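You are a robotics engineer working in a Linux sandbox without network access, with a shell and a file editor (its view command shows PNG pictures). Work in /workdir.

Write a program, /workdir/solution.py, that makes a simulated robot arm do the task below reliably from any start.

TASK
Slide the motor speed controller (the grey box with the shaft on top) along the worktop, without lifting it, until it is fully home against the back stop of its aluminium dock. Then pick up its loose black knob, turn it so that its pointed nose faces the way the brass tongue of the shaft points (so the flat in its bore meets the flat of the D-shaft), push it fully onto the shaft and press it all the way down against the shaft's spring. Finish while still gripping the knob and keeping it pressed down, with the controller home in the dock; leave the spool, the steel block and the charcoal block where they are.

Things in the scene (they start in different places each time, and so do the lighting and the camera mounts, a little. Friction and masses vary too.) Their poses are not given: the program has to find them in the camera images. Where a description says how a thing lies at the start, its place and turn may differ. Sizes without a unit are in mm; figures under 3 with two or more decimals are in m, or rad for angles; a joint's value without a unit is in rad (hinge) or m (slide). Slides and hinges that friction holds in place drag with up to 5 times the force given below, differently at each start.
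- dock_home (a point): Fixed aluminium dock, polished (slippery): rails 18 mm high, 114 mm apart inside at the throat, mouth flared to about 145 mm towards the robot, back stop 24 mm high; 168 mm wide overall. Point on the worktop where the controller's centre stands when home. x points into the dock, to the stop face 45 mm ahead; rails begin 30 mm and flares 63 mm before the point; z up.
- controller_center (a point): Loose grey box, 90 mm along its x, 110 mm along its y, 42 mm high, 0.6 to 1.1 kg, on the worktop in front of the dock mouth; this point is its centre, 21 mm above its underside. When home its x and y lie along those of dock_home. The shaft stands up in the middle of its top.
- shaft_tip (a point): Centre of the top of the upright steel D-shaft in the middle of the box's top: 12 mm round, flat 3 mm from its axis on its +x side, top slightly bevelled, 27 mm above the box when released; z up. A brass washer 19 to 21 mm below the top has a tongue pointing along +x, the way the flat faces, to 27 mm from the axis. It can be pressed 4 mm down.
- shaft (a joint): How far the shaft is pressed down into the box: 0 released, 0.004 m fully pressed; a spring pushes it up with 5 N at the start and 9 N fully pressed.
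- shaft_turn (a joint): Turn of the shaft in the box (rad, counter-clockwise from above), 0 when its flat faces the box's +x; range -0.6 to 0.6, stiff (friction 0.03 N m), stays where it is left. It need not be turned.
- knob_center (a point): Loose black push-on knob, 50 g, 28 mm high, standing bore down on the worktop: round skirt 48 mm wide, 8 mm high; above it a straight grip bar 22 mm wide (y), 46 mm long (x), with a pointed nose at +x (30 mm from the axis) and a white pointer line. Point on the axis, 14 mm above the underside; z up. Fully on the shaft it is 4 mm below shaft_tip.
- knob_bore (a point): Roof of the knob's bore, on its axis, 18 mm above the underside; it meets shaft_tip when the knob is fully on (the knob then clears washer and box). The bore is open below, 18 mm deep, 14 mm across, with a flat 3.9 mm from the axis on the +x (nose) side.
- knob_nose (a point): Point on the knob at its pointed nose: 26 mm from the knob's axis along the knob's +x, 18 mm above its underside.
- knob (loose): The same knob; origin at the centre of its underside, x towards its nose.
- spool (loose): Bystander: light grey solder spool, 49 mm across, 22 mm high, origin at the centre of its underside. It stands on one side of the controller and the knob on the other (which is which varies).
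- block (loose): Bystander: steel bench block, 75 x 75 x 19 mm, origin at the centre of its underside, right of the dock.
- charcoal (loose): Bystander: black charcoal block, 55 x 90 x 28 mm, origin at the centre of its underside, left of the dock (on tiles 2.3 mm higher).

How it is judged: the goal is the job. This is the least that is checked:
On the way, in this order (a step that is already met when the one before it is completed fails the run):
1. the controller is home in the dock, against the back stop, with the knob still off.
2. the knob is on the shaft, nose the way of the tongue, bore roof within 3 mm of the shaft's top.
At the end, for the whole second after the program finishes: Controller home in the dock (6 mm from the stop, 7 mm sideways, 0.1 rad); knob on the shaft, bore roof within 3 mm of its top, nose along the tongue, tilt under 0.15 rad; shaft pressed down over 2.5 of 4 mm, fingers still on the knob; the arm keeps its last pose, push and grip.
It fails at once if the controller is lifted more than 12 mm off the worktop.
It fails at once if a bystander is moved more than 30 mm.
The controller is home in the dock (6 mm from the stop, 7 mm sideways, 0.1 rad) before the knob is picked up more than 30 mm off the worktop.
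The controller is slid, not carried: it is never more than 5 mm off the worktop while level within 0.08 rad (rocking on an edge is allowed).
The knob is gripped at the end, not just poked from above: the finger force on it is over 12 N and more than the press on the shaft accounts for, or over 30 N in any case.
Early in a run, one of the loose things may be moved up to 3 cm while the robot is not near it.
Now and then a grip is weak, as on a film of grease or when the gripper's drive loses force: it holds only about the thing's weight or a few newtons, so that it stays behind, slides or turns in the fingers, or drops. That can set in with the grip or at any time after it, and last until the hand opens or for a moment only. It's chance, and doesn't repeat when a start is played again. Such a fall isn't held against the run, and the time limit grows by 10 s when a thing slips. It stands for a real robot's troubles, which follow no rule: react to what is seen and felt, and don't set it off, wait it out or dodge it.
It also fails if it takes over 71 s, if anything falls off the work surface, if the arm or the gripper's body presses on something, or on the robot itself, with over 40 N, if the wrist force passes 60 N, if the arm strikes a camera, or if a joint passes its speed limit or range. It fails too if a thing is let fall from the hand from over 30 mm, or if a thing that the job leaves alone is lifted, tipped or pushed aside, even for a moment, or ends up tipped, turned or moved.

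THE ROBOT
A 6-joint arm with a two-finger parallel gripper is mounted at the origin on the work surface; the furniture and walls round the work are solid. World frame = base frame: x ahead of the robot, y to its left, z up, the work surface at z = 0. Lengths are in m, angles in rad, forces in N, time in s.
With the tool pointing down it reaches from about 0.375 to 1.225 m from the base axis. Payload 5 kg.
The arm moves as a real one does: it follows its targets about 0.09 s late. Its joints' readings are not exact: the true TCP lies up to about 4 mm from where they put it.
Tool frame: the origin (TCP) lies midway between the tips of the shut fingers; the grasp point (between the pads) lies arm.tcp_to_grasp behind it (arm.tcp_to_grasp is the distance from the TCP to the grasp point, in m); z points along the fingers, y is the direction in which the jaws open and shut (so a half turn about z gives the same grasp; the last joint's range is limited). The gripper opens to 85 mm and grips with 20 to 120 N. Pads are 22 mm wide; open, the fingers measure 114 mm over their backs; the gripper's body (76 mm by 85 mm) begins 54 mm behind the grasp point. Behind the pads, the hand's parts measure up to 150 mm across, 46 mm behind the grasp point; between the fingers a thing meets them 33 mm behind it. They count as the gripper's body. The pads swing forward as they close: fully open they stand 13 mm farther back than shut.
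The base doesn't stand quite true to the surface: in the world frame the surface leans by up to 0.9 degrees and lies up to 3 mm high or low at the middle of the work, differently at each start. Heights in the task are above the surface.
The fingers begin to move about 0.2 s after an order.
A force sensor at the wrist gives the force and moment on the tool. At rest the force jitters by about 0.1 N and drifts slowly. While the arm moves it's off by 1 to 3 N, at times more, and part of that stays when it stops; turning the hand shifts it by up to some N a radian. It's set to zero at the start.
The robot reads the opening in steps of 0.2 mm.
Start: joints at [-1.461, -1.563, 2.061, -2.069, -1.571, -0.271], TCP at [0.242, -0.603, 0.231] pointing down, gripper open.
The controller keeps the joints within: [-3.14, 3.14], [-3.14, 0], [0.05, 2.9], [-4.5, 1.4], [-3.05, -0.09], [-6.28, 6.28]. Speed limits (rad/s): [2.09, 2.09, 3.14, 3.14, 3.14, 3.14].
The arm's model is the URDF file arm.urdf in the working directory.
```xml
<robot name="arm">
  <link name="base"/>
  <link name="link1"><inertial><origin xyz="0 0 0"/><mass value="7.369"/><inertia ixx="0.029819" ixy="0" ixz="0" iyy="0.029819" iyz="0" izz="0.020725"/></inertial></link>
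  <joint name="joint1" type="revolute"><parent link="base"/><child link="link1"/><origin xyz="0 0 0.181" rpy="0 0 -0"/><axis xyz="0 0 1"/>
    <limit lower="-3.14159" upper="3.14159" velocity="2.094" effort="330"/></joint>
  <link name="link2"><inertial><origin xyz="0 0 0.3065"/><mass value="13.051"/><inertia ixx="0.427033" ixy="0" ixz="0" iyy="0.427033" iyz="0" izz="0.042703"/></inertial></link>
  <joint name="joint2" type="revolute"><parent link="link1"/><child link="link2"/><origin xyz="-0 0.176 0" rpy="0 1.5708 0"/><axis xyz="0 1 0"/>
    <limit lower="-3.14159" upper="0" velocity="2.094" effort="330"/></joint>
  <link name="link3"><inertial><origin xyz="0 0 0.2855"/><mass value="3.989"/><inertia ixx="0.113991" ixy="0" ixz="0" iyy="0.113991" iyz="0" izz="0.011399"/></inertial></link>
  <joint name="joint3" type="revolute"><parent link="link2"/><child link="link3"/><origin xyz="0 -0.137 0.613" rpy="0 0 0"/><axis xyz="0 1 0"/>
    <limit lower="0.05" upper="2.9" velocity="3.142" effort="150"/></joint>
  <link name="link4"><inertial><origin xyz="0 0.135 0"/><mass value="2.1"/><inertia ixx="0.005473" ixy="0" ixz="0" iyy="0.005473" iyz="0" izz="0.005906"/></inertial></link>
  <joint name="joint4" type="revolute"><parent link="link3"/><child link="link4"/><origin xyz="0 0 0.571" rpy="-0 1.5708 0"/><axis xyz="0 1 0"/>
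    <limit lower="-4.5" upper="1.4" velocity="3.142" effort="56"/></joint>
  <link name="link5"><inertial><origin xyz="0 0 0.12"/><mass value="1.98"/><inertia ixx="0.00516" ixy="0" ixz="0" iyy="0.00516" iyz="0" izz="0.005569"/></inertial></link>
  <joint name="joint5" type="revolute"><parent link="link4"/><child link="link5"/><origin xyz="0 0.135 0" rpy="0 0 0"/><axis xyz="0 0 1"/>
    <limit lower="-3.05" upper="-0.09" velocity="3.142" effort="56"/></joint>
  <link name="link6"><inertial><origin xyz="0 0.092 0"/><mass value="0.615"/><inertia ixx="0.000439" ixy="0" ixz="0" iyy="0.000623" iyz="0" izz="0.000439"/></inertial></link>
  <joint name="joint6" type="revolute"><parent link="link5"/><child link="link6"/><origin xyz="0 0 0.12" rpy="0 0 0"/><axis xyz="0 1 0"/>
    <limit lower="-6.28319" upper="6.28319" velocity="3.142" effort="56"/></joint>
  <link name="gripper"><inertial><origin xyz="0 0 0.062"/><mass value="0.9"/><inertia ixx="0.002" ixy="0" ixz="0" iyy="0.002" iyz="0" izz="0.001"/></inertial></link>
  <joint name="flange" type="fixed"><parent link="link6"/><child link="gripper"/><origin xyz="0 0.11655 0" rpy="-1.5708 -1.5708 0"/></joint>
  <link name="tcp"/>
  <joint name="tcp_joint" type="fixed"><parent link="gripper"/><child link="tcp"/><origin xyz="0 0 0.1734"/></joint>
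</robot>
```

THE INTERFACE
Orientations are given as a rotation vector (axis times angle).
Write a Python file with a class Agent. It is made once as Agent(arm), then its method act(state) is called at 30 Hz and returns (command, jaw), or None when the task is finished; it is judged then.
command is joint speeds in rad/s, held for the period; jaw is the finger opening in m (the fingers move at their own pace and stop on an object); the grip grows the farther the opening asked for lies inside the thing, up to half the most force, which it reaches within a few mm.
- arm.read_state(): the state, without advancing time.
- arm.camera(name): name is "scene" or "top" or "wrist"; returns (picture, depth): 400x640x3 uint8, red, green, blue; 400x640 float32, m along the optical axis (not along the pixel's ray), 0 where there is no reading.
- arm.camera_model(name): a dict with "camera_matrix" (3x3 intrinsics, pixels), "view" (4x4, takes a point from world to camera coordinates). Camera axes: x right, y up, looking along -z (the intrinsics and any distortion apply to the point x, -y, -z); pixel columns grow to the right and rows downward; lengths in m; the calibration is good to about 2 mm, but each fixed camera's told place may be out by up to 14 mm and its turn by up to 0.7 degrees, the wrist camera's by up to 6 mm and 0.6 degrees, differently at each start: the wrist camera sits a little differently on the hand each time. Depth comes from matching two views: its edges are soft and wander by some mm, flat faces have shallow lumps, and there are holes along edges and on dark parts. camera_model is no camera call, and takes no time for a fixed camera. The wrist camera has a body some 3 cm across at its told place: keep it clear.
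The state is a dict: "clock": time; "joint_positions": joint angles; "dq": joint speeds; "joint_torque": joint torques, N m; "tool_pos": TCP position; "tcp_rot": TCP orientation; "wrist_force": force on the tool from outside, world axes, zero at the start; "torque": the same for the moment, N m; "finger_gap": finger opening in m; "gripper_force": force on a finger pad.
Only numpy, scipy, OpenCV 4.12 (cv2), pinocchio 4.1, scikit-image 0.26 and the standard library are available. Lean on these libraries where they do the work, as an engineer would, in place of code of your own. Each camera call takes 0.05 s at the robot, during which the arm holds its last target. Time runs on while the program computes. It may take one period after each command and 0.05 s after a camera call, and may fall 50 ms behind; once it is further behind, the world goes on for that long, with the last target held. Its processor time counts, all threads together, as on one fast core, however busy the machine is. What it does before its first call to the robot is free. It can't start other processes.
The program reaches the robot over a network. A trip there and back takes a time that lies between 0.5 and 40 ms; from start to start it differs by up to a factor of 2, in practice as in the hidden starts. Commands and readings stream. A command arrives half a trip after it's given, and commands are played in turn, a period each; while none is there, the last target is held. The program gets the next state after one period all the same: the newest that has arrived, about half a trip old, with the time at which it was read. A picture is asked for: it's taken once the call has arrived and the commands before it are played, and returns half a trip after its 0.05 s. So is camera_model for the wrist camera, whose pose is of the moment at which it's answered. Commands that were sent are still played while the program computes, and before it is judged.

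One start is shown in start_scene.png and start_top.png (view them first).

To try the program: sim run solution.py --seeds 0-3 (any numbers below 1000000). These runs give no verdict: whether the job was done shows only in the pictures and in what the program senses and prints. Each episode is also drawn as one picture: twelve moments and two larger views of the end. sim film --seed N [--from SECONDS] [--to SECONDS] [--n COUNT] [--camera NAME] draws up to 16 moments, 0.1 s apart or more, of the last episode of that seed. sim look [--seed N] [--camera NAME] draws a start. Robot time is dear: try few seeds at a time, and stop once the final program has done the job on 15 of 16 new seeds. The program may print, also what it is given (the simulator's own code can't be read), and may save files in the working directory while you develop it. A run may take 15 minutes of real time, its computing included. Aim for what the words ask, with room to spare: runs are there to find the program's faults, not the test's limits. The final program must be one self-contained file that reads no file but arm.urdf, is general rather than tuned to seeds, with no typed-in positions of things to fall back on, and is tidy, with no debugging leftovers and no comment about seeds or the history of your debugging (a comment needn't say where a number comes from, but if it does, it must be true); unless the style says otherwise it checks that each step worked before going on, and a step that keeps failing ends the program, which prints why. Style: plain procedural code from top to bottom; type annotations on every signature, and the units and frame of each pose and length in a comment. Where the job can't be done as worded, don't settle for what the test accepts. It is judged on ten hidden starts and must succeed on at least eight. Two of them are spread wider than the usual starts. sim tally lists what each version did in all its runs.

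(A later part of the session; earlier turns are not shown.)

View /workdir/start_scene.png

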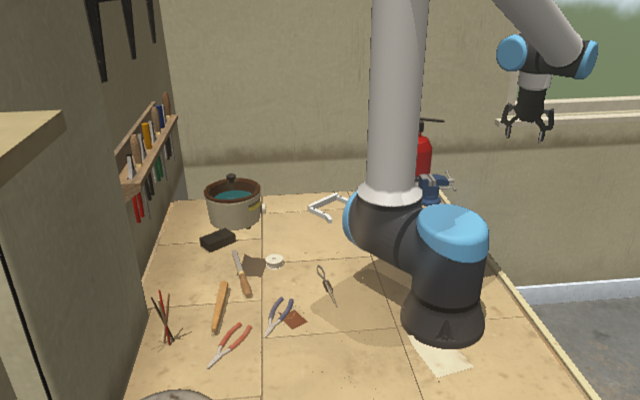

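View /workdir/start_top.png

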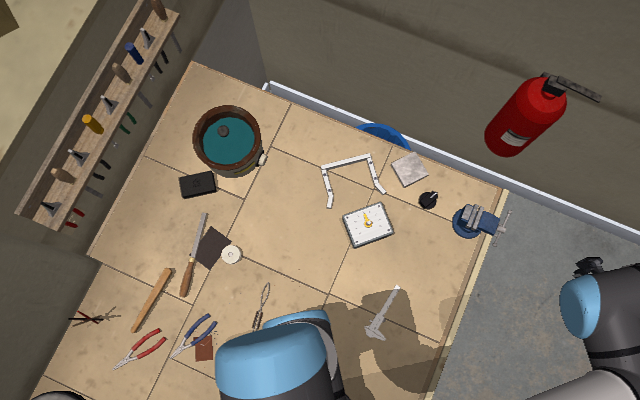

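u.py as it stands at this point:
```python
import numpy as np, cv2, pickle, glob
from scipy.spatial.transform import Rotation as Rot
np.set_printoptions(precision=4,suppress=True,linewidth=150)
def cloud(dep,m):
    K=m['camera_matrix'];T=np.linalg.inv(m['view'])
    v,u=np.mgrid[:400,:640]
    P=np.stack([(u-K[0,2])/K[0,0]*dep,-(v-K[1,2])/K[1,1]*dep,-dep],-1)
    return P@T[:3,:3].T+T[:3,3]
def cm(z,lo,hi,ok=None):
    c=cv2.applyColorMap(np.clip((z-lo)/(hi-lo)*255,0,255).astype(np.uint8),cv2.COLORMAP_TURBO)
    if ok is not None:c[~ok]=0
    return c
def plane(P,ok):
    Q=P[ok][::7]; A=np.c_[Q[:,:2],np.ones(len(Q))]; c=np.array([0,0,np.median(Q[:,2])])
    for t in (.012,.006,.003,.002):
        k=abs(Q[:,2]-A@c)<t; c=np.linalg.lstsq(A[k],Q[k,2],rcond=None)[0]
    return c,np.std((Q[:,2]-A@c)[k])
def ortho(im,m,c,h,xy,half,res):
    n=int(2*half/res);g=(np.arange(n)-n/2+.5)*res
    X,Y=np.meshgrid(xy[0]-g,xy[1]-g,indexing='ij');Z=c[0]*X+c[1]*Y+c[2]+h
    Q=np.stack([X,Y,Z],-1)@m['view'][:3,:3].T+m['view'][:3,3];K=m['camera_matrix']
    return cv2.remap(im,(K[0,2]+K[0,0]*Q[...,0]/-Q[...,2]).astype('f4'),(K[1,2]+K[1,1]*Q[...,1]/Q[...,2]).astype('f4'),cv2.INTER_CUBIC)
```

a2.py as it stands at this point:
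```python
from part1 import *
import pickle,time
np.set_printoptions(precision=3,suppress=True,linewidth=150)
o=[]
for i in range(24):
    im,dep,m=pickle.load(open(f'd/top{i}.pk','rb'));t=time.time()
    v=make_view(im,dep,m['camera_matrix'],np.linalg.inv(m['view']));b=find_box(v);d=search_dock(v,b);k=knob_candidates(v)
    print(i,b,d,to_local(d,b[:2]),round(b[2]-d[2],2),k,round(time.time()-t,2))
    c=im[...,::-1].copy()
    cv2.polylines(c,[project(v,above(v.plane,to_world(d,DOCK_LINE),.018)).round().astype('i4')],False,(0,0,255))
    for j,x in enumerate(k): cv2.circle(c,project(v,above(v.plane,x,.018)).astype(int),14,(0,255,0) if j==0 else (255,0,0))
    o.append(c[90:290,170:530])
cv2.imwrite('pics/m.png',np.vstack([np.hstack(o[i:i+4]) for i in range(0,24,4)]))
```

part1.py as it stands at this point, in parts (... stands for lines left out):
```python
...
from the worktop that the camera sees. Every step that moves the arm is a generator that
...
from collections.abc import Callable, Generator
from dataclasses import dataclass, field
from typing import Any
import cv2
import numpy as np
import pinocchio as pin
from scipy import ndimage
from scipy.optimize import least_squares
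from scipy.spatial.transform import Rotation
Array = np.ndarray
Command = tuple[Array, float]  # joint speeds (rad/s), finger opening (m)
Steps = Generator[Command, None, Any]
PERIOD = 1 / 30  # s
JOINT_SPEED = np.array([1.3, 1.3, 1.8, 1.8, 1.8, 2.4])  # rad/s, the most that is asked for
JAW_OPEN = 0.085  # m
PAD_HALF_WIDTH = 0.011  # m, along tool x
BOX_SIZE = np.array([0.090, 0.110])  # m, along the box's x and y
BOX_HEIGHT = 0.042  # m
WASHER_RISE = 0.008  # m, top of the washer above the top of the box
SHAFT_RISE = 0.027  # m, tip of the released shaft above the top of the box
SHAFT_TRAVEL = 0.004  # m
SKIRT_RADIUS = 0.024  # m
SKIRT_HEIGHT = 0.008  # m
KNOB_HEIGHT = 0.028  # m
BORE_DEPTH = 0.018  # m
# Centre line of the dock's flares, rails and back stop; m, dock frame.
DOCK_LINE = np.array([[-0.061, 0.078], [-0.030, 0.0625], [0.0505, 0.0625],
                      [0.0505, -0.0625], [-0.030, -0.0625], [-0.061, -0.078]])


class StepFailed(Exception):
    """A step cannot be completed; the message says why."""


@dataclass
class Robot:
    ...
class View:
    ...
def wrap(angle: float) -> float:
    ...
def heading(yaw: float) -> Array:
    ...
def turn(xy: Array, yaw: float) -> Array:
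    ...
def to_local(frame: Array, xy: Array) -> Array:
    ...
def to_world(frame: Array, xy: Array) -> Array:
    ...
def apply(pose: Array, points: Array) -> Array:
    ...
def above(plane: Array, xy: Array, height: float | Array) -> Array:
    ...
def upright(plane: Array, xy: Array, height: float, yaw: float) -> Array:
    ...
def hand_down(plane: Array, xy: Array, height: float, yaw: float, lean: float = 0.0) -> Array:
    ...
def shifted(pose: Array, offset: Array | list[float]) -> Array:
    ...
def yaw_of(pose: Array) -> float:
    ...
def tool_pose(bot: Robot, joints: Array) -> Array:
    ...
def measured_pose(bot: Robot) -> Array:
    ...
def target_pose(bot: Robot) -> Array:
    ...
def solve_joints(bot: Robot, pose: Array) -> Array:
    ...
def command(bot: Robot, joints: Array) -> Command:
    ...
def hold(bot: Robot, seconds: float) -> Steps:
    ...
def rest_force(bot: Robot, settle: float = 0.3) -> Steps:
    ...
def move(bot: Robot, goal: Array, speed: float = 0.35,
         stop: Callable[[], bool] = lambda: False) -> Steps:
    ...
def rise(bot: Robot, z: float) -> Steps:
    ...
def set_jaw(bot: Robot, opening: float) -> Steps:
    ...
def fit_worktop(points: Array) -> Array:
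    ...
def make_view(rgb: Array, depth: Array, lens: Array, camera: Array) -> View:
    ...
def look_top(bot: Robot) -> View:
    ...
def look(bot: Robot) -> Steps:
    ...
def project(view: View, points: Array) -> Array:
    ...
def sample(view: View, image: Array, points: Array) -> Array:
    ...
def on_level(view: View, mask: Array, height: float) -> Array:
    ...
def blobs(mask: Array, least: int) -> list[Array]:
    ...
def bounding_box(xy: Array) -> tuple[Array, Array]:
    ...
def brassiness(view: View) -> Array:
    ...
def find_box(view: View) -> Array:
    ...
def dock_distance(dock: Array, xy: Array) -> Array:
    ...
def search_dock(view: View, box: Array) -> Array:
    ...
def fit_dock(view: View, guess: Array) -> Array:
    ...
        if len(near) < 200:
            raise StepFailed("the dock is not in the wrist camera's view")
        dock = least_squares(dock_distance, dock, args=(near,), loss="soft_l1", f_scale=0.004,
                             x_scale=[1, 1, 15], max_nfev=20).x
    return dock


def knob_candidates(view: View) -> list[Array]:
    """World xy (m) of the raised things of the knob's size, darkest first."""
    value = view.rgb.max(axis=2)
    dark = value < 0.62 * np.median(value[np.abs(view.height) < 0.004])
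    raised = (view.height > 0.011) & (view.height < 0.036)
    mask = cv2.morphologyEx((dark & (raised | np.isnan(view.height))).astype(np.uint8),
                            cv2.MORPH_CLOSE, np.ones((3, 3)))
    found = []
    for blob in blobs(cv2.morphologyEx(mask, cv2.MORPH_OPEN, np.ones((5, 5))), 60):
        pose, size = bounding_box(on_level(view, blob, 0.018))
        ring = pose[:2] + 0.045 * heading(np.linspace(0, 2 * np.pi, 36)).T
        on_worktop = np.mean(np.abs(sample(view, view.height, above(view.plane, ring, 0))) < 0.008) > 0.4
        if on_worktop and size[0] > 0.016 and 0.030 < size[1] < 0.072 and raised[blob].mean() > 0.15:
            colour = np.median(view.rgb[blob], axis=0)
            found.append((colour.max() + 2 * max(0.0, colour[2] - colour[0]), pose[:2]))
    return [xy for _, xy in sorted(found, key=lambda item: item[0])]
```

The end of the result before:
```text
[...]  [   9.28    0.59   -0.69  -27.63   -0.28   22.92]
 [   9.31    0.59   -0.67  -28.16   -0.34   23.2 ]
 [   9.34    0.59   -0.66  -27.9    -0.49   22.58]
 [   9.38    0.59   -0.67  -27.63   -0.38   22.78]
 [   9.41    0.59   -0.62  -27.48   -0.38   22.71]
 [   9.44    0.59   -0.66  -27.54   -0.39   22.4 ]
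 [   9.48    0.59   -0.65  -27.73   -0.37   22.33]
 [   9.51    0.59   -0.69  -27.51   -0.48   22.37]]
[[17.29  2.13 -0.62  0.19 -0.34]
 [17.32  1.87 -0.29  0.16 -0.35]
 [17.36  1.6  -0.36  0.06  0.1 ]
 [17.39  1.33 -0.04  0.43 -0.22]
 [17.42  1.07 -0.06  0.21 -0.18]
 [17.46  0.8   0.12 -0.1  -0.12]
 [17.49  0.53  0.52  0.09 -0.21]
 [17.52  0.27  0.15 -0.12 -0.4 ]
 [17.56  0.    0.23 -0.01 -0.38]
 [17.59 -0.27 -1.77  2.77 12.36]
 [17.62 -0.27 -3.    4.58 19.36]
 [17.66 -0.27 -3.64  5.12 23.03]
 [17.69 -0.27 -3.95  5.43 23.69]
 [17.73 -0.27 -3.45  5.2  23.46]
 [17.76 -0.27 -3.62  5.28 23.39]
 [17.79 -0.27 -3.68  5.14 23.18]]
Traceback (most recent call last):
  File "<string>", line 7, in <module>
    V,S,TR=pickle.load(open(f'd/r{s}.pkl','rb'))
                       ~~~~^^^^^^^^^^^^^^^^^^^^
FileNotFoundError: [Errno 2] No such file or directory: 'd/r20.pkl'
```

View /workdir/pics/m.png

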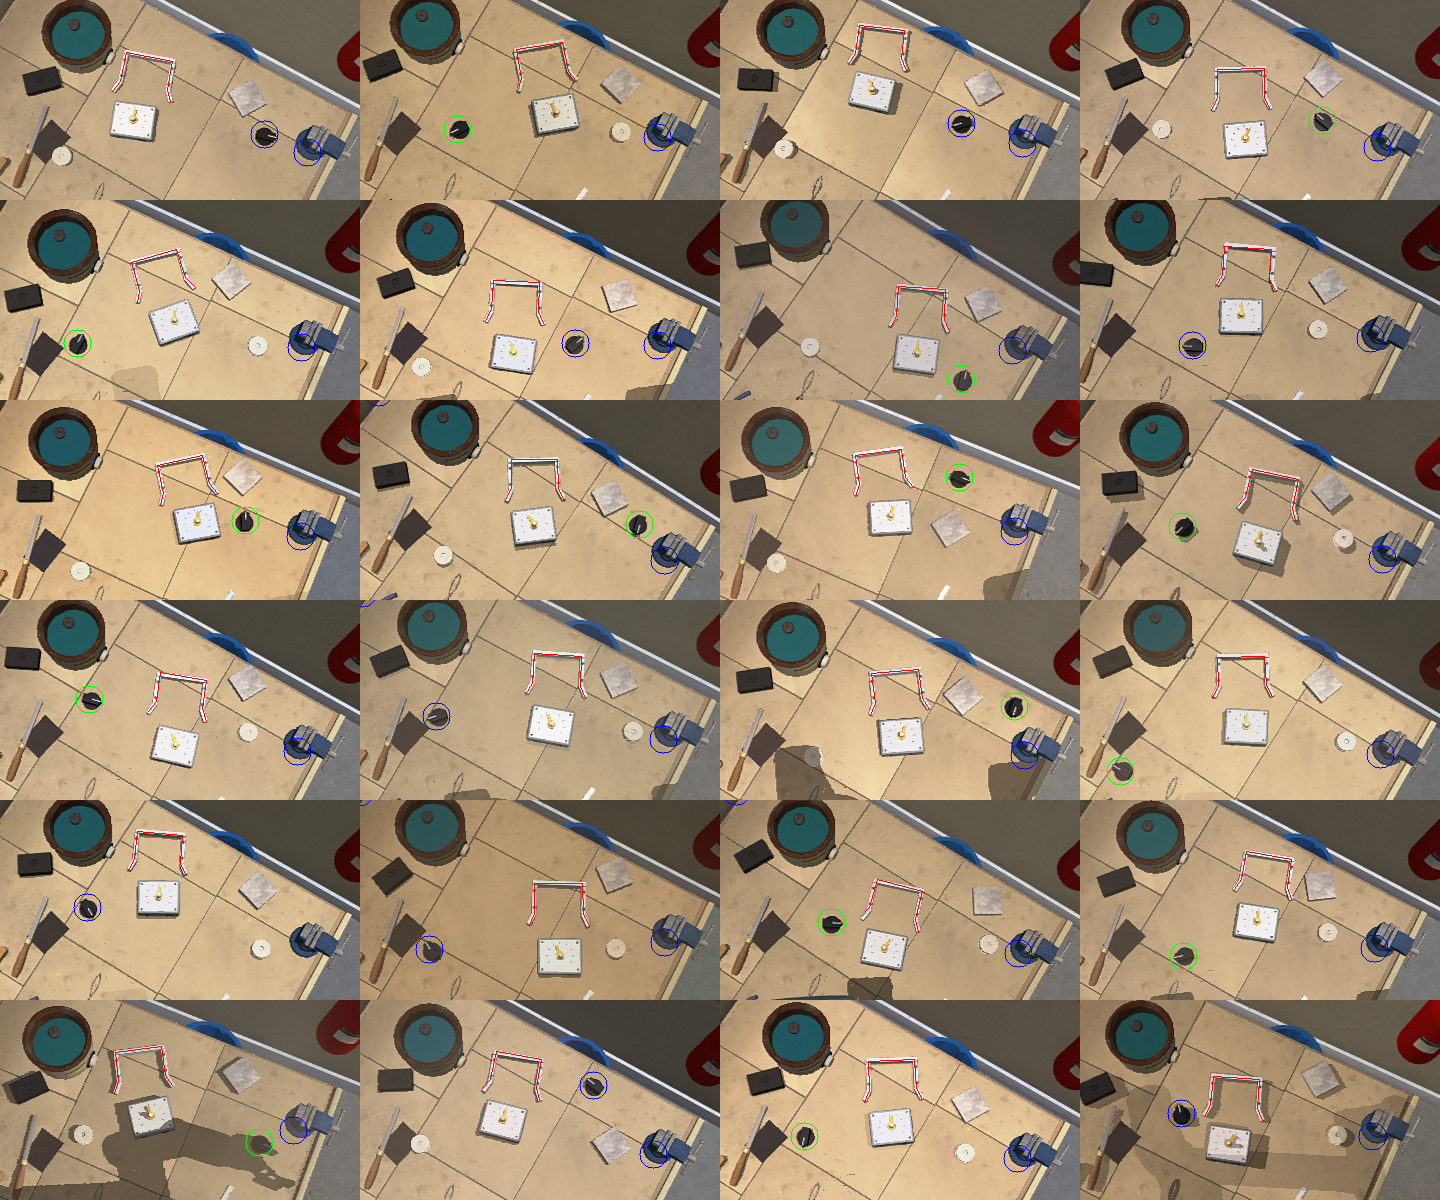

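```bash
cd /workdir; python3 -c "
from u import *
o=[]
for s in (6,11):
  V,S,TR=pickle.load(open(f'd/r{s}.pkl','rb'))
  print(np.array([t[1:] for t in TR if t[0]=='touch'][-10:]).round(2))
  W=[V[i] for i in (4,6,7,8)]
  o.append(np.hstack([cv2.resize((255*(v[0][120:320,250:450,::-1]/255)**.7).astype('u1'),None,fx=2,fy=2) for v in W]))
  o.append(np.hstack([cv2.resize(cm(cloud(v[1],dict(camera_matrix=v[2],view=np.linalg.inv(v[3])))[...,2],-.005,.11,v[1]>0)[120:320,250:450],None,fx=2,fy=2) for v in W]))
  t=np.array([x[0]['clock'] for x in S]);k=np.where((t>V[6][5]-1.3)&(t<V[6][5]))[0]
  print([(round(S[i][0]['finger_gap']*1e3,1),round(S[i][0]['gripper_force']),S[i][2],round(S[i][0]['wrist_force'][2],1)) for i in k])
cv2.imwrite('pics/m.png',np.vstack(o))" | sed 's/np.float64//g'
```

View /workdir/pics/m.png

View /workdir/pics/film_29_11.png

```text
[[17.49  0.53  0.52  0.09 -0.21]
 [17.52  0.27  0.15 -0.12 -0.4 ]
 [17.56  0.    0.23 -0.01 -0.38]
 [17.59 -0.27 -1.77  2.77 12.36]
 [17.62 -0.27 -3.    4.58 19.36]
 [17.66 -0.27 -3.64  5.12 23.03]
 [17.69 -0.27 -3.95  5.43 23.69]
 [17.73 -0.27 -3.45  5.2  23.46]
 [17.76 -0.27 -3.62  5.28 23.39]
 [17.79 -0.27 -3.68  5.14 23.18]]
[(34.1, 0, 0.034, (-0.1)), (34.1, 6, 0.034, (12.7)), (34.1, 10, 0.034, (19.7)), (34.1, 12, 0.034, (23.3)), (34.1, 12, 0.034, (24.0)), (34.1, 12, 0.034, (23.8)), (34.1, 12, 0.034, (23.7)), (34.1, 12, 0.034, (23.5)), (34.1, 12, 0.034, (23.5)), (34.1, 10, 0.034, (20.6)), (34.1, 5, 0.034, (10.7)), (34.1, 1, 0.034, (1.4)), (34.1, 0, 0.034, (-0.1)), (34.1, 0, 0.034, (0.1)), (34.1, 0, 0, (-0.0)), (34.1, 0, 0, (0.5)), (34.1, 0, 0, (0.1)), (34.1, 0, 0, (0.1)), (34.1, 0, 0, (-0.0)), (34.1, 0, 0, (0.1)), (31.6, 0, 0, (-0.4)), (26.8, 0, 0, (0.1)), (22.0, 2, 0, (1.4)), (20.7, 60, 0, (7.7)), (20.7, 59, 0, (4.2)), (20.7, 59, 0, (5.0)), (20.7, 59, 0, (4.8)), (20.7, 59, 0, (4.8)), (20.7, 59, 0, (4.8)), (20.7, 59, 0, (4.8)), (20.7, 59, 0, (4.8)), (20.7, 59, 0, (5.1)), (20.7, 59, 0, (4.9)), (20.7, 59, 0, (4.8)),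 (20.7, 59, 0, (4.9)), (20.7, 59, 0, (4.8)), (20.7, 59, 0, (4.8))]
[[18.81  4.8  -0.29  0.16 -0.07]
 [18.84  4.53 -0.08  0.27  0.23]
 [18.88  4.27 -0.02  0.04  0.12]
 [18.91  4.   -1.93  1.66  8.15]
 [18.94  4.   -3.69  0.42 15.75]
 [18.98  4.   -4.24  0.59 17.72]
 [19.01  4.   -4.42  0.77 18.21]
 [19.04  4.   -4.42  0.8  18.  ]
 [19.08  4.   -4.41  0.67 17.88]
 [19.11  4.   -4.77  0.25 18.1 ]]
[(34.1, 0, 0.034, (0.5)), (34.1, 0, 0.034, (0.4)), (34.1, 4, 0.034, (8.4)), (34.1, 8, 0.034, (16.0)), (34.1, 9, 0.034, (18.0)), (34.1, 9, 0.034, (18.5)), (34.1, 9, 0.034, (18.3)), (34.1, 9, 0.034, (18.2)), (34.1, 9, 0.034, (18.4)), (34.1, 9, 0.034, (18.0)), (34.1, 8, 0.034, (16.1)), (34.1, 5, 0.034, (9.3)), (34.1, 1, 0.034, (2.1)), (34.1, 0, 0.034, (-0.0)), (34.1, 0, 0.034, (0.3)), (34.1, 0, 0, (0.4)), (34.1, 0, 0, (0.3)), (34.1, 0, 0, (0.1)), (34.1, 0, 0, (-0.0)), (34.1, 0, 0, (-0.1)), (34.1, 0, 0, (-0.0)), (31.6, 0, 0, (0.1)), (26.8, 0, 0, (0.1)), (22.0, 2, 0, (3.4)), (20.7, 60, 0, (6.9)), (20.7, 59, 0, (5.5)), (20.7, 59, 0, (5.2)), (20.7, 59, 0, (5.3)), (20.7, 59, 0, (5.1)), (20.7, 59, 0, (5.1)), (20.7, 59, 0, (5.2)), (20.7, 59, 0, (5.0)), (20.7, 59, 0, (5.2)), (20.7, 59, 0, (5.1)), (20.7, 59, 0, (5.1)), (20.7, 59, 0, (5.3)), (20.7, 59, 0, (5.1)), (20.7, 59, 0, (5.4))]
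```

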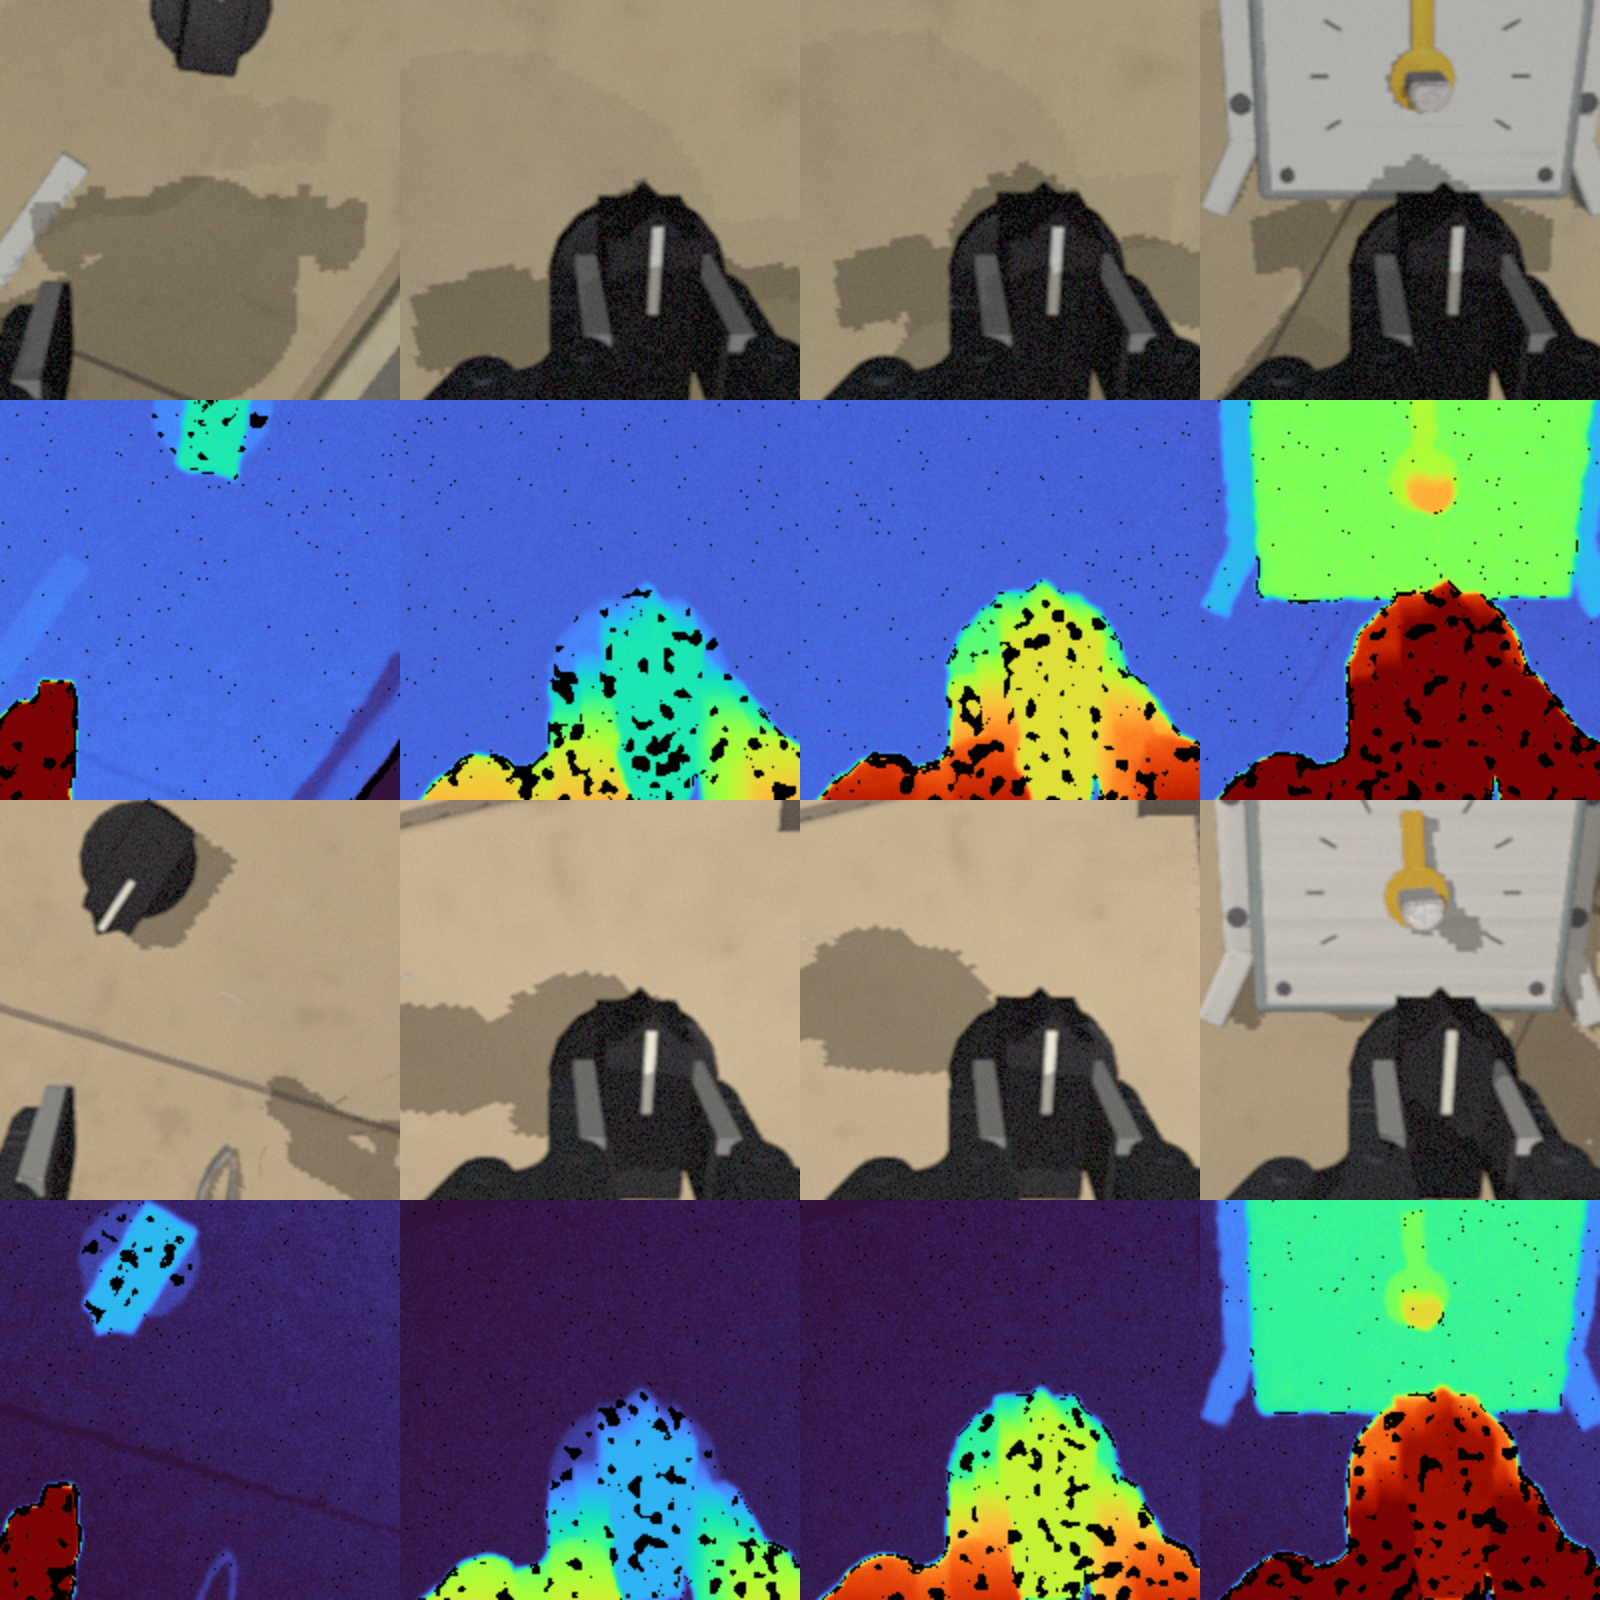

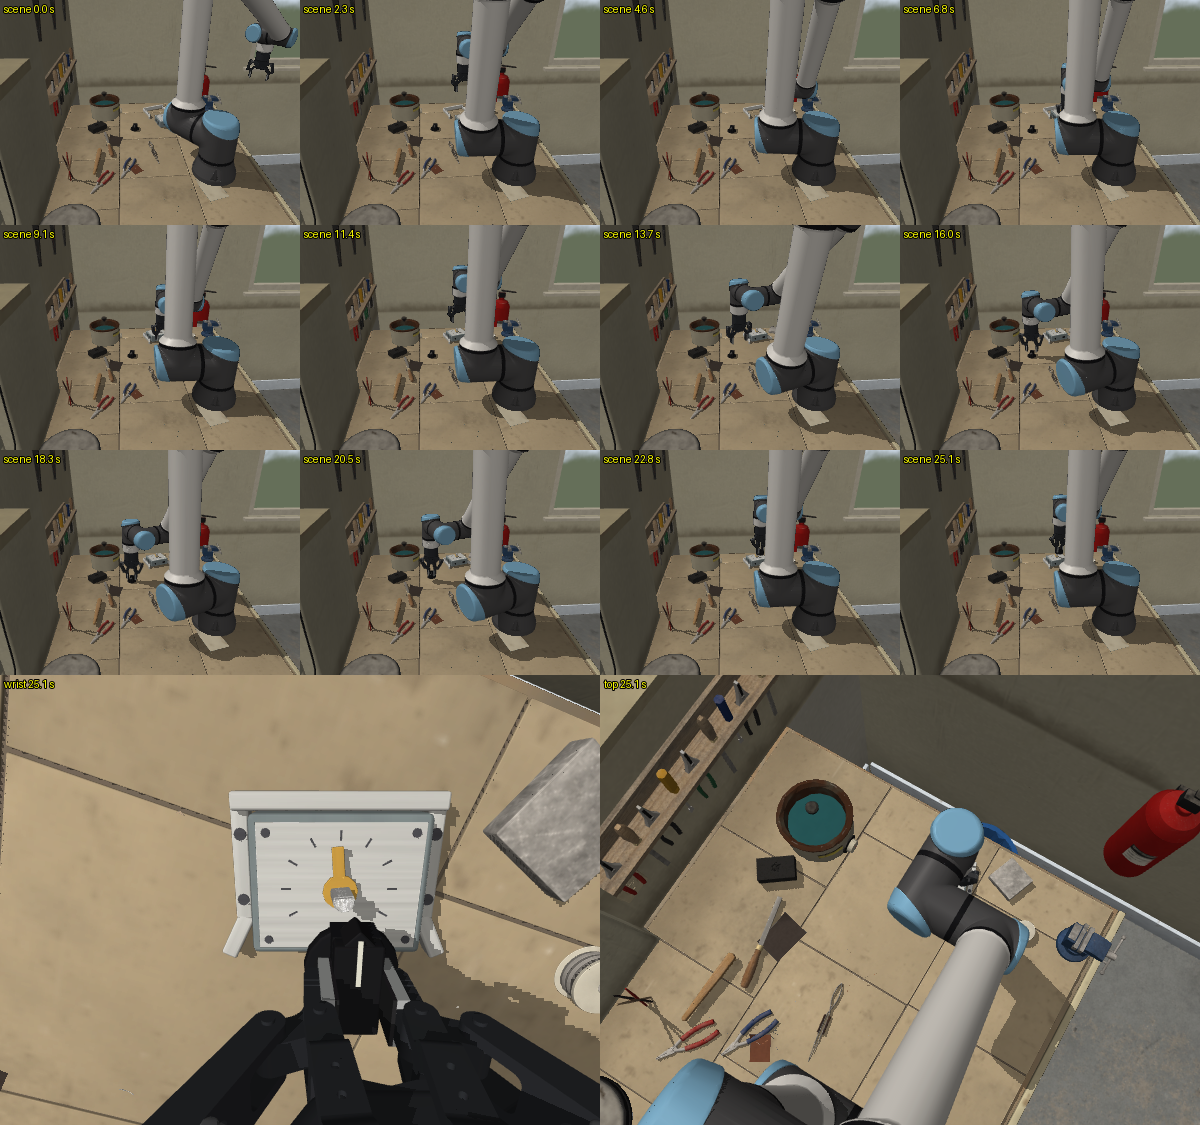

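```bash
cd /workdir; python3 - <<'E'
s=open('part1.py').read()
s=s[:s.index('def knob_candidates')]
s=s.replace('''BORE_DEPTH = 0.018  # m
''','''BORE_DEPTH = 0.018  # m
POINTER_ENDS = (0.004, 0.026)  # m, the white line along the knob's x
WASHER_RADIUS = 0.010  # m
WASHER_THICKNESS = 0.002  # m
TONGUE_SIZE = np.array([0.027, 0.003])  # m, reach from the shaft's axis and half width
''')
s+='''def find_shaft(view: View, near: Array) -> Array:
    """World pose (m) of the shaft's tip, x along the tongue, from the brass washer near xy (m, world)."""
    distance = np.linalg.norm(view.points[..., :2] - near, axis=2)
    lid = (distance < 0.040) & (np.abs(view.height - BOX_HEIGHT) < 0.005)
    brass = brassiness(view)
    if lid.sum() < 500:
        raise StepFailed("the top of the controller is not in view")
    top, grey = np.median(view.height[lid]), np.median(brass[lid])
    parts = blobs((brass > grey + 0.22) & (distance < 0.045) & (np.abs(view.height - top - 0.008) < 0.008), 100)
    if not parts:
        raise StepFailed("the brass washer is not in view")
    washer = max(parts, key=np.sum)
    yellow, level = np.median(brass[washer]), top + WASHER_RISE

    xy = on_level(view, washer, level)
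    centre = cv2.minEnclosingCircle((xy * 1000).astype(np.float32))[0]
    shaft = (distance < 0.030) & (np.abs(view.height - top - SHAFT_RISE) < 0.004)
    if shaft.sum() < 20:
        raise StepFailed("the shaft is not in view")
    centre = np.median(view.points[shaft][:, :2], axis=0)
    tongue = xy[np.linalg.norm(xy - centre, axis=1) > 0.015] - centre
    if len(tongue) < 20:
        raise StepFailed("the brass tongue is not in view")
    guess = np.r_[centre, np.arctan2(*tongue.mean(axis=0)[::-1])]

    # Fit the outline to the pixels round the brass, leaving out those that the shaft covers.
    used = ndimage.binary_dilation(washer, iterations=4)
    covered = np.min([np.linalg.norm(on_level(view, used, h) - centre, axis=1)
                      for h in np.linspace(level, top + SHAFT_RISE, 6)], axis=0) < 0.0078
    faces = [on_level(view, used, h)[~covered] for h in (level, level - WASHER_THICKNESS)]
    seen = np.clip((brass[used][~covered] - grey) / (yellow - grey), 0, 1)

    def misfit(pose: Array) -> Array:
        """Brass expected less brass seen, per pixel, for a planar pose (m, world)."""
        local = np.stack([to_local(pose, face) for face in faces])
        strip = (np.abs(local - [TONGUE_SIZE[0] / 2, 0]) - TONGUE_SIZE * [0.5, 1]).max(axis=2)
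        outside = np.minimum(np.linalg.norm(local, axis=2) - WASHER_RADIUS, strip).min(axis=0)
        return 0.5 - 0.5 * np.tanh(outside / 0.0006) - seen

    fit = least_squares(misfit, guess, x_scale=[0.001, 0.001, 0.05], max_nfev=30)
    if np.sqrt(np.mean(fit.fun ** 2)) > 0.25:
        raise StepFailed("the brass washer does not have its shape")
    return upright(view.plane, fit.x[:2], top + SHAFT_RISE, fit.x[2])


def knob_candidates(view: View, box: Array) -> list[Array]:
    """World xy (m) of the dark things of the knob's size round the box, blackest first."""
    value = view.rgb.max(axis=2)
    dark = value < 0.62 * np.median(value[np.abs(view.height) < 0.004])
    raised = (view.height > 0.011) & (view.height < 0.036)
    mask = cv2.morphologyEx((dark & (raised | np.isnan(view.height))).astype(np.uint8),
                            cv2.MORPH_CLOSE, np.ones((3, 3)))
    found = []
    for blob in blobs(cv2.morphologyEx(mask, cv2.MORPH_OPEN, np.ones((3, 3))), 60):
        pose, size = bounding_box(on_level(view, blob, 0.018))
        circle = pose[:2] + 0.045 * heading(np.linspace(0, 2 * np.pi, 36)).T
        around = np.nan_to_num(sample(view, view.height, above(view.plane, circle, 0)), nan=0.1)
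        stands_free = np.mean(np.abs(around) < 0.008) > 0.4 and around.max() < 0.15
        fits = size[0] > 0.016 and 0.030 < size[1] < 0.072 and raised[blob].mean() > 0.25
        if stands_free and fits and np.linalg.norm(pose[:2] - box[:2]) < 0.48:
            colour = np.median(view.rgb[blob], axis=0)
            found.append((colour.max() + 2 * max(0.0, colour[2] - colour[0]), pose[:2]))
    return [xy for _, xy in sorted(found, key=lambda item: item[0])]


def bar_grid(xs: Array, ys: Array) -> Array:
    """Grid of points (m, knob frame) on the level of the grip bar's top."""
    x, y = np.meshgrid(xs, ys, indexing="ij")
    return np.dstack([x, y, np.full_like(x, KNOB_HEIGHT)])


def points_behind(view: View, knob: Array, grid: Array) -> Array:
    """What the camera measures (m, knob frame) in the pixels of a grid (m) on a knob's world pose."""
    pixels = project(view, apply(knob, grid)).reshape(-1, 2).round().astype(int)
    pixels = np.clip(pixels, 0, np.array(view.height.shape[::-1]) - 1)
    points = view.points[pixels[:, 1], pixels[:, 0]]
    return apply(np.linalg.inv(knob), points[np.isfinite(points[:, 2])])


def level_on_bar(view: View, knob: Array) -> Array | None:
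    """A knob's world pose (m) tilted and raised to match the bar's top; None if that is not flat."""
    points = points_behind(view, knob, bar_grid(np.arange(-0.018, 0.020, 0.0007), np.arange(-0.007, 0.0071, 0.0007)))
    if len(points) < 200:
        return None
    rows, z = np.c_[points[:, :2] - [0.015, 0], np.ones(len(points))], points[:, 2] - KNOB_HEIGHT
    plane = least_squares(lambda p: rows @ p - z, np.zeros(3), loss="cauchy", f_scale=0.001,
                          x_scale=[1, 1, 0.02], max_nfev=20).x
    if np.mean(np.abs(rows @ plane - z) < 0.002) < 0.8:
        return None
    change, pivot = np.eye(4), np.array([0.015, 0, KNOB_HEIGHT])
    change[:3, :3] = pin.exp3(np.array([plane[1], -plane[0], 0]))
    change[:3, 3] = pivot + [0, 0, plane[2]] - change[:3, :3] @ pivot
    return knob @ change


def centre_on_pointer(view: View, white: Array, knob: Array) -> Array | None:
    """A knob's world pose (m) slid and turned onto its white line; None if the line is not there."""
    xs, ys = np.arange(-0.003, 0.030, 0.0002), np.arange(-0.004, 0.0041, 0.0002)
    patch = sample(view, white, apply(knob, bar_grid(xs, ys)))
    middle = (xs > POINTER_ENDS[0] + 0.003) & (xs < POINTER_ENDS[1] - 0.004)
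    black, crest = np.percentile(patch[middle], 20), patch[middle].max(axis=1)
    if crest.min() < 1.5 * black + 8:
        return None
    weight = np.clip((patch[middle] - black) / (crest[:, None] - black) - 0.3, 0, None)
    slope, side = np.polyfit(xs[middle], weight @ ys / weight.sum(axis=1), 1)
    profile = patch[:, np.abs(ys) < 0.0007].mean(axis=1) - black
    first = int(np.argmax(profile > 0.35 * (crest.min() - black)))
    edge = np.maximum.accumulate(profile[max(first - 8, 0):first + 12])
    start = np.interp(edge[-1] / 2, edge, xs[max(first - 8, 0):first + 12])
    change = np.eye(4)
    change[:3, :3] = pin.exp3(np.array([0, 0, slope]))
    change[:2, 3] = start - POINTER_ENDS[0], side
    return knob @ change


def find_knob(view: View) -> Array | None:
    """World pose (m) of the knob's underside centre, x to its nose, from its white line; or None."""
    white = view.rgb.mean(axis=2, dtype=np.float32)
    smooth = cv2.GaussianBlur(white, (0, 0), 0.8)
    ground = cv2.morphologyEx(smooth, cv2.MORPH_OPEN, np.ones((11, 11)))
    for blob in blobs((smooth > 1.6 * ground + 15) & ~(view.height < 0.012), 25):
        points = view.points[blob & np.isfinite(view.height)]
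        if len(points) < 20:
            continue
        centre = np.median(points, axis=0)
        points = points[np.linalg.norm(points - centre, axis=1) < 0.016]
        if len(points) < 20:
            continue
        _, spread, axes = np.linalg.svd(points - points.mean(axis=0), full_matrices=False)
        length = spread[0] * np.sqrt(12 / len(points))
        if not 0.016 < length < 0.030 or spread[1] > 0.35 * spread[0] or abs(axes[0, 2]) > 0.7:
            continue
        for nose in (axes[0], -axes[0]):
            left = np.cross([0, 0, 1], nose) / np.hypot(*nose[:2])
            knob = np.eye(4)
            knob[:3, :3] = np.c_[nose, left, np.cross(nose, left)]
            knob[:3, 3] = points.mean(axis=0) - knob[:3, :3] @ [np.mean(POINTER_ENDS), 0, KNOB_HEIGHT]
            for _ in range(2):
                knob = None if knob is None else level_on_bar(view, knob)
                knob = None if knob is None else centre_on_pointer(view, white, knob)
            if knob is not None:
                return knob
    return None
'''
s=s.replace("    centre = cv2.minEnclosingCircle((xy * 1000).astype(np.float32))[0]\n","")
open('part1.py','w').write(s)
E
cat > a3.py <<'E'
import part1
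from part1 import *
import pickle,time
np.set_printoptions(precision=4,suppress=True,linewidth=150)
for i in range(24):
    im,dep,m=pickle.load(open(f'd/top{i}.pk','rb'))
    v=make_view(im,dep,m['camera_matrix'],np.linalg.inv(m['view']));b=find_box(v);k=knob_candidates(v,b)
    print(i,np.round(k,2).tolist(),'tall dist',np.sort(np.linalg.norm(v.points[(v.height>.06)&(np.linalg.norm(v.points[...,:2]-b[:2],axis=2)>.03)][:,:2]-k[0],axis=1))[3].round(3))
views=[]
for s in (6,11):
    V,S,TR=pickle.load(open(f'd/r{s}.pkl','rb'));views+=[(s,i,make_view(*v[:4]),v[4]) for i,v in enumerate(V) if i]
V,L=pickle.load(open('d/w1.pkl','rb'));views+=[(1,i,make_view(v[1],v[2],v[3]['camera_matrix'],np.linalg.inv(v[3]['view'])),v[4]) for i,v in enumerate(V)]
o=[]
for s,i,v,T in views:
    t=time.time();k=find_knob(v);t=time.time()-t
    if k is not None:
        g=v.rgb.mean(2);xs=np.arange(-.003,.032,.0001);p=sample(v,g,apply(k,bar_grid(xs,[0.])))[:,0];on=xs[p>.5*(p[250]+20)]
        # skirt circle on the camera side
        c=apply(np.linalg.inv(k),v.camera[:3,3]);E=[]
        up=k.copy();up[:3,:3]=upright(v.plane,k[:2,3],0,yaw_of(k))[:3,:3];up[:3,3]=apply(k,np.array([.015,0,.028]))-up[:3,:3]@[.015,0,.028]
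        for a in np.radians(np.r_[-145:-34:3,35:146:3]):
            u=heading(a);z=0 if (c[:2]-u*.024)@u>0 else .008
            r=np.arange(.020,.028,.0001);q=sample(v,g,apply(up,np.c_[r[:,None]*u,np.full(len(r),z)]))
            if q[-1]>q[0]+25:E.append((*u,1,np.interp((q[:15].mean()+q[-15:].mean())/2,np.maximum.accumulate(q),r)))
        E=np.array(E);f=least_squares(lambda p:(E[:,:3]@p-E[:,3])*1e3,[0,0,.024],loss='cauchy',f_scale=.15).x*1e3
        print(s,i,'knob',k[:3,3],round(yaw_of(k),3),'n',k[:2,2],'h',round(k[2,3]-above(v.plane,k[:2,3],0)[2],4),'tool',apply(np.linalg.inv(T)@k,np.array([.015,0,.028]))*1e3,'ends',on[[0,-1]],'skirt',f.round(2),len(E),round(t,2))
    else: print(s,i,'no knob',round(t,2))
for s,i,v,T in views:
    try:
        near={6:[.541,-.177],11:[.606,-.14],1:[.505,-.163]}[s];t=time.time()
        sh=find_shaft(v,np.array(near));print(s,i,'shaft',sh[:3,3],yaw_of(sh),round(time.time()-t,2))
    except StepFailed as e: pass
E
python3 a3.py
```

```text
0 [[0.48, -0.32]] tall dist 0.089
1 [[0.46, 0.1], [0.45, -0.12]] tall dist 0.179
2 [[0.49, -0.27], [0.44, -0.43]] tall dist 0.136
3 [[0.5, -0.28], [0.43, -0.43]] tall dist 0.141
4 [[0.47, 0.15]] tall dist 0.161
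5 [[0.44, -0.21]] tall dist 0.198
6 [[0.35, -0.29], [0.44, -0.42]] tall dist 0.152
7 [[0.44, 0.04]] tall dist 0.166
8 [[0.49, -0.3]] tall dist 0.118
9 [[0.53, -0.36]] tall dist 0.071
10 [[0.59, -0.3]] tall dist 0.153
11 [[0.49, 0.09], [0.42, -0.43]] tall dist 0.139
12 [[0.56, 0.12]] tall dist 0.078
13 [[0.51, 0.17]] tall dist 0.136
14 [[0.56, -0.4]] tall dist 0.072
15 [[0.36, 0.24]] tall dist 0.134
16 [[0.52, 0.12]] tall dist 0.112
17 [[0.41, 0.18], [0.43, -0.41]] tall dist 0.173
18 [[0.5, 0.08]] tall dist 0.157
19 [[0.43, 0.09]] tall dist 0.16
20 [[0.41, -0.34]] tall dist 0.087
21 [[0.63, -0.26]] tall dist 0.2
22 [[0.47, 0.13]] tall dist 0.166
23 [[0.53, 0.06], [0.67, 0.11], [0.43, -0.43]] tall dist 0.132
6 1 knob [ 0.3542 -0.296   0.0057] -0.174 n [-0.0222 -0.0147] h -0.0023 tool [-112.6877  124.6793  142.4815] ends [0.0041 0.027 ] skirt [-0.77 -1.65 24.29] 42 0.02
6 2 knob [ 0.3529 -0.2953  0.0058] -0.188 n [-0.0013  0.008 ] h -0.0023 tool [-113.4042  123.5572  142.6527] ends [0.0041 0.0268] skirt [-0.72 -1.75 24.2 ] 42 0.02
6 3 no knob 0.01
6 4 knob [ 0.3747 -0.2963  0.0067] -0.186 n [ 0.001  -0.0204] h -0.002 tool [78.7128  3.4805 73.031 ] ends [0.004  0.0319] skirt [ 0.34  0.36 23.43] 74 0.02
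6 5 knob [ 0.3748 -0.297   0.0064] -0.181 n [ 0.0073 -0.0043] h -0.002 tool [15.7106  0.6221 34.2479] ends [0.0041 0.0261] skirt [ 0.43  0.21 23.12] 74 0.01
6 6 knob [ 0.3747 -0.2964  0.0064] -0.182 n [ 0.0074 -0.0093] h -0.002 tool [ 14.6862  -0.0809 -23.7741] ends [0.0043 0.0264] skirt [-0.95 -0.25 23.98] 49 0.01
6 7 knob [ 0.3746 -0.296   0.0357] -0.184 n [ 0.0044 -0.0143] h 0.0273 tool [ 14.6703  -0.067  -23.7796] ends [0.0044 0.0264] skirt [-0.57 -0.03 23.85] 53 0.01
6 8 knob [ 0.4954 -0.174   0.091 ] -0.04 n [ 0.0078 -0.0267] h 0.0837 tool [ 14.6547  -0.0568 -23.7223] ends [0.0044 0.0264] skirt [-0.66 -0.11 23.93] 46 0.01
6 9 knob [ 0.5104 -0.1749  0.0908] -0.04 n [ 0.0043 -0.0193] h 0.0838 tool [ 14.6207  -0.0588 -23.7162] ends [0.0044 0.0265] skirt [-0.53 -0.11 23.81] 48 0.01
11 1 knob [ 0.5069  0.0823 -0.0064] 2.383 n [-0.0021  0.0284] h -0.0023 tool [ -64.3544 -207.6274  145.4539] ends [0.0041 0.0319] skirt [ 0.25  0.07 22.6 ] 74 0.01
11 2 knob [ 0.5105  0.0823 -0.0065] 2.385 n [-0.0023  0.0416] h -0.0024 tool [ -60.9291 -208.5781  145.7068] ends [0.0042 0.0319] skirt [ 0.24  0.04 22.63] 74 0.01
11 3 knob [ 0.5023  0.1089 -0.0077] 2.382 n [-0.0197  0.0024] h -0.0024 tool [-141.2744 -235.4816   85.1759] ends [0.0042 0.0319] skirt [ 0.54  0.08 22.33] 74 0.01
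11 4 knob [ 0.5022  0.1113 -0.0048] 2.386 n [-0.0023  0.0253] h -0.0023 tool [ 34.1254 -34.5806  72.2704] ends [0.004  0.0319] skirt [ 0.02 -0.13 23.1 ] 74 0.01
11 5 knob [ 0.5035  0.1132 -0.0054] 2.381 n [-0.0165 -0.0113] h -0.0024 tool [16.5704  1.0324 34.6581] ends [0.004  0.0263] skirt [ 0.49  0.08 22.97] 74 0.01
11 6 knob [ 0.503   0.1121 -0.0057] 2.386 n [0.0016 0.0093] h -0.0024 tool [ 15.7163   0.0551 -18.7779] ends [0.0046 0.0263] skirt [-1.17 -0.19 23.83] 54 0.01
11 7 knob [0.5028 0.1124 0.0305] 2.386 n [-0.0054 -0.0019] h 0.0337 tool [ 15.6976   0.066  -18.7548] ends [0.0046 0.0264] skirt [-0.61 -0.07 23.56] 54 0.01
11 8 knob [ 0.5629 -0.132   0.0778] -0.185 n [-0.0118  0.0173] h 0.0793 tool [ 15.644    0.1527 -18.6994] ends [0.004  0.0264] skirt [-1.5  -0.58 24.05] 48 0.01
11 9 knob [ 0.5776 -0.1349  0.078 ] -0.185 n [-0.0102  0.0213] h 0.0795 tool [ 15.6572   0.1535 -18.6866] ends [0.004  0.0264] skirt [-1.24 -0.55 24.09] 48 0.01
1 0 knob [0.4686 0.0859 0.0006] 2.068 n [0.0301 0.0115] h -0.002 tool [ -79.4729 -241.262   131.3023] ends [0.0041 0.0319] skirt [ 0.53 -0.06 22.55] 74 0.01
1 1 knob [0.4917 0.0767 0.0003] 2.068 n [0.0098 0.0088] h -0.0023 tool [  -7.0123 -232.0862   71.7292] ends [0.0041 0.0319] skirt [ 0.28  0.01 22.65] 74 0.01
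1 2 knob [ 0.4512 -0.127   0.1126] -0.989 n [-0.3198  0.5355] h 0.1099 tool [-20.1475  43.0995 -43.8513] ends [-0.003   0.0319] skirt [24.16  5.    9.74] 10 0.01
1 3 no knob 0.01
1 4 knob [ 0.521  -0.1704  0.1129] 1.787 n [ 0.1499 -0.6072] h 0.1109 tool [-20.5095  41.1462 -44.1856] ends [-0.003   0.0319] skirt [-45.    74.83 110.47] 5 0.01
1 5 knob [0.4915 0.0771 0.0006] 2.068 n [ 0.0146 -0.0022] h -0.0022 tool [  22.8842 -232.1392   56.2546] ends [0.0041 0.0319] skirt [ 0.34 -0.   22.6 ] 74 0.01
1 6 no knob 0.01
1 7 knob [0.6302 0.2316 0.0865] 0.72 n [-0.4857 -0.3933] h 0.087 tool [-16.8002  38.4142 -47.6756] ends [-0.003   0.0319] skirt [-5.71 29.26 50.04] 9 0.01
1 8 knob [0.659  0.226  0.1252] -2.194 n [-0.3086 -0.3856] h 0.126 tool [ -3.1562  64.5224 -72.0964] ends [-0.003   0.0319] skirt [-0.45 -1.7  22.34] 28 0.01
1 9 no knob 0.01
6 3 shaft [ 0.541  -0.1762  0.0742] 0.003849238821086824 0.02
6 8 shaft [ 0.5409 -0.176   0.0744] 0.002975973362725213 0.02
6 9 shaft [ 0.5409 -0.176   0.0743] 0.0006356087603155583 0.02
11 3 shaft [ 0.6064 -0.1391  0.0661] -0.0875616697305751 0.02
11 8 shaft [ 0.6061 -0.1387  0.0661] -0.08627650673066868 0.02
11 9 shaft [ 0.6062 -0.1387  0.066 ] -0.08507853575771873 0.02
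1 0 shaft [ 0.5043 -0.1593  0.0695] 0.39394652922551554 0.02
1 1 shaft [ 0.5037 -0.1589  0.0697] 0.395719801535449 0.02
1 2 shaft [ 0.5099 -0.1626  0.0698] 0.3836299508276442 0.02
1 3 shaft [ 0.5064 -0.169   0.0699] 0.3980128699546641 0.02
1 4 shaft [ 0.4998 -0.1635  0.0698] 0.39503399474080725 0.02
1 5 shaft [ 0.5034 -0.1588  0.07  ] 0.3947170628574397 0.02
```

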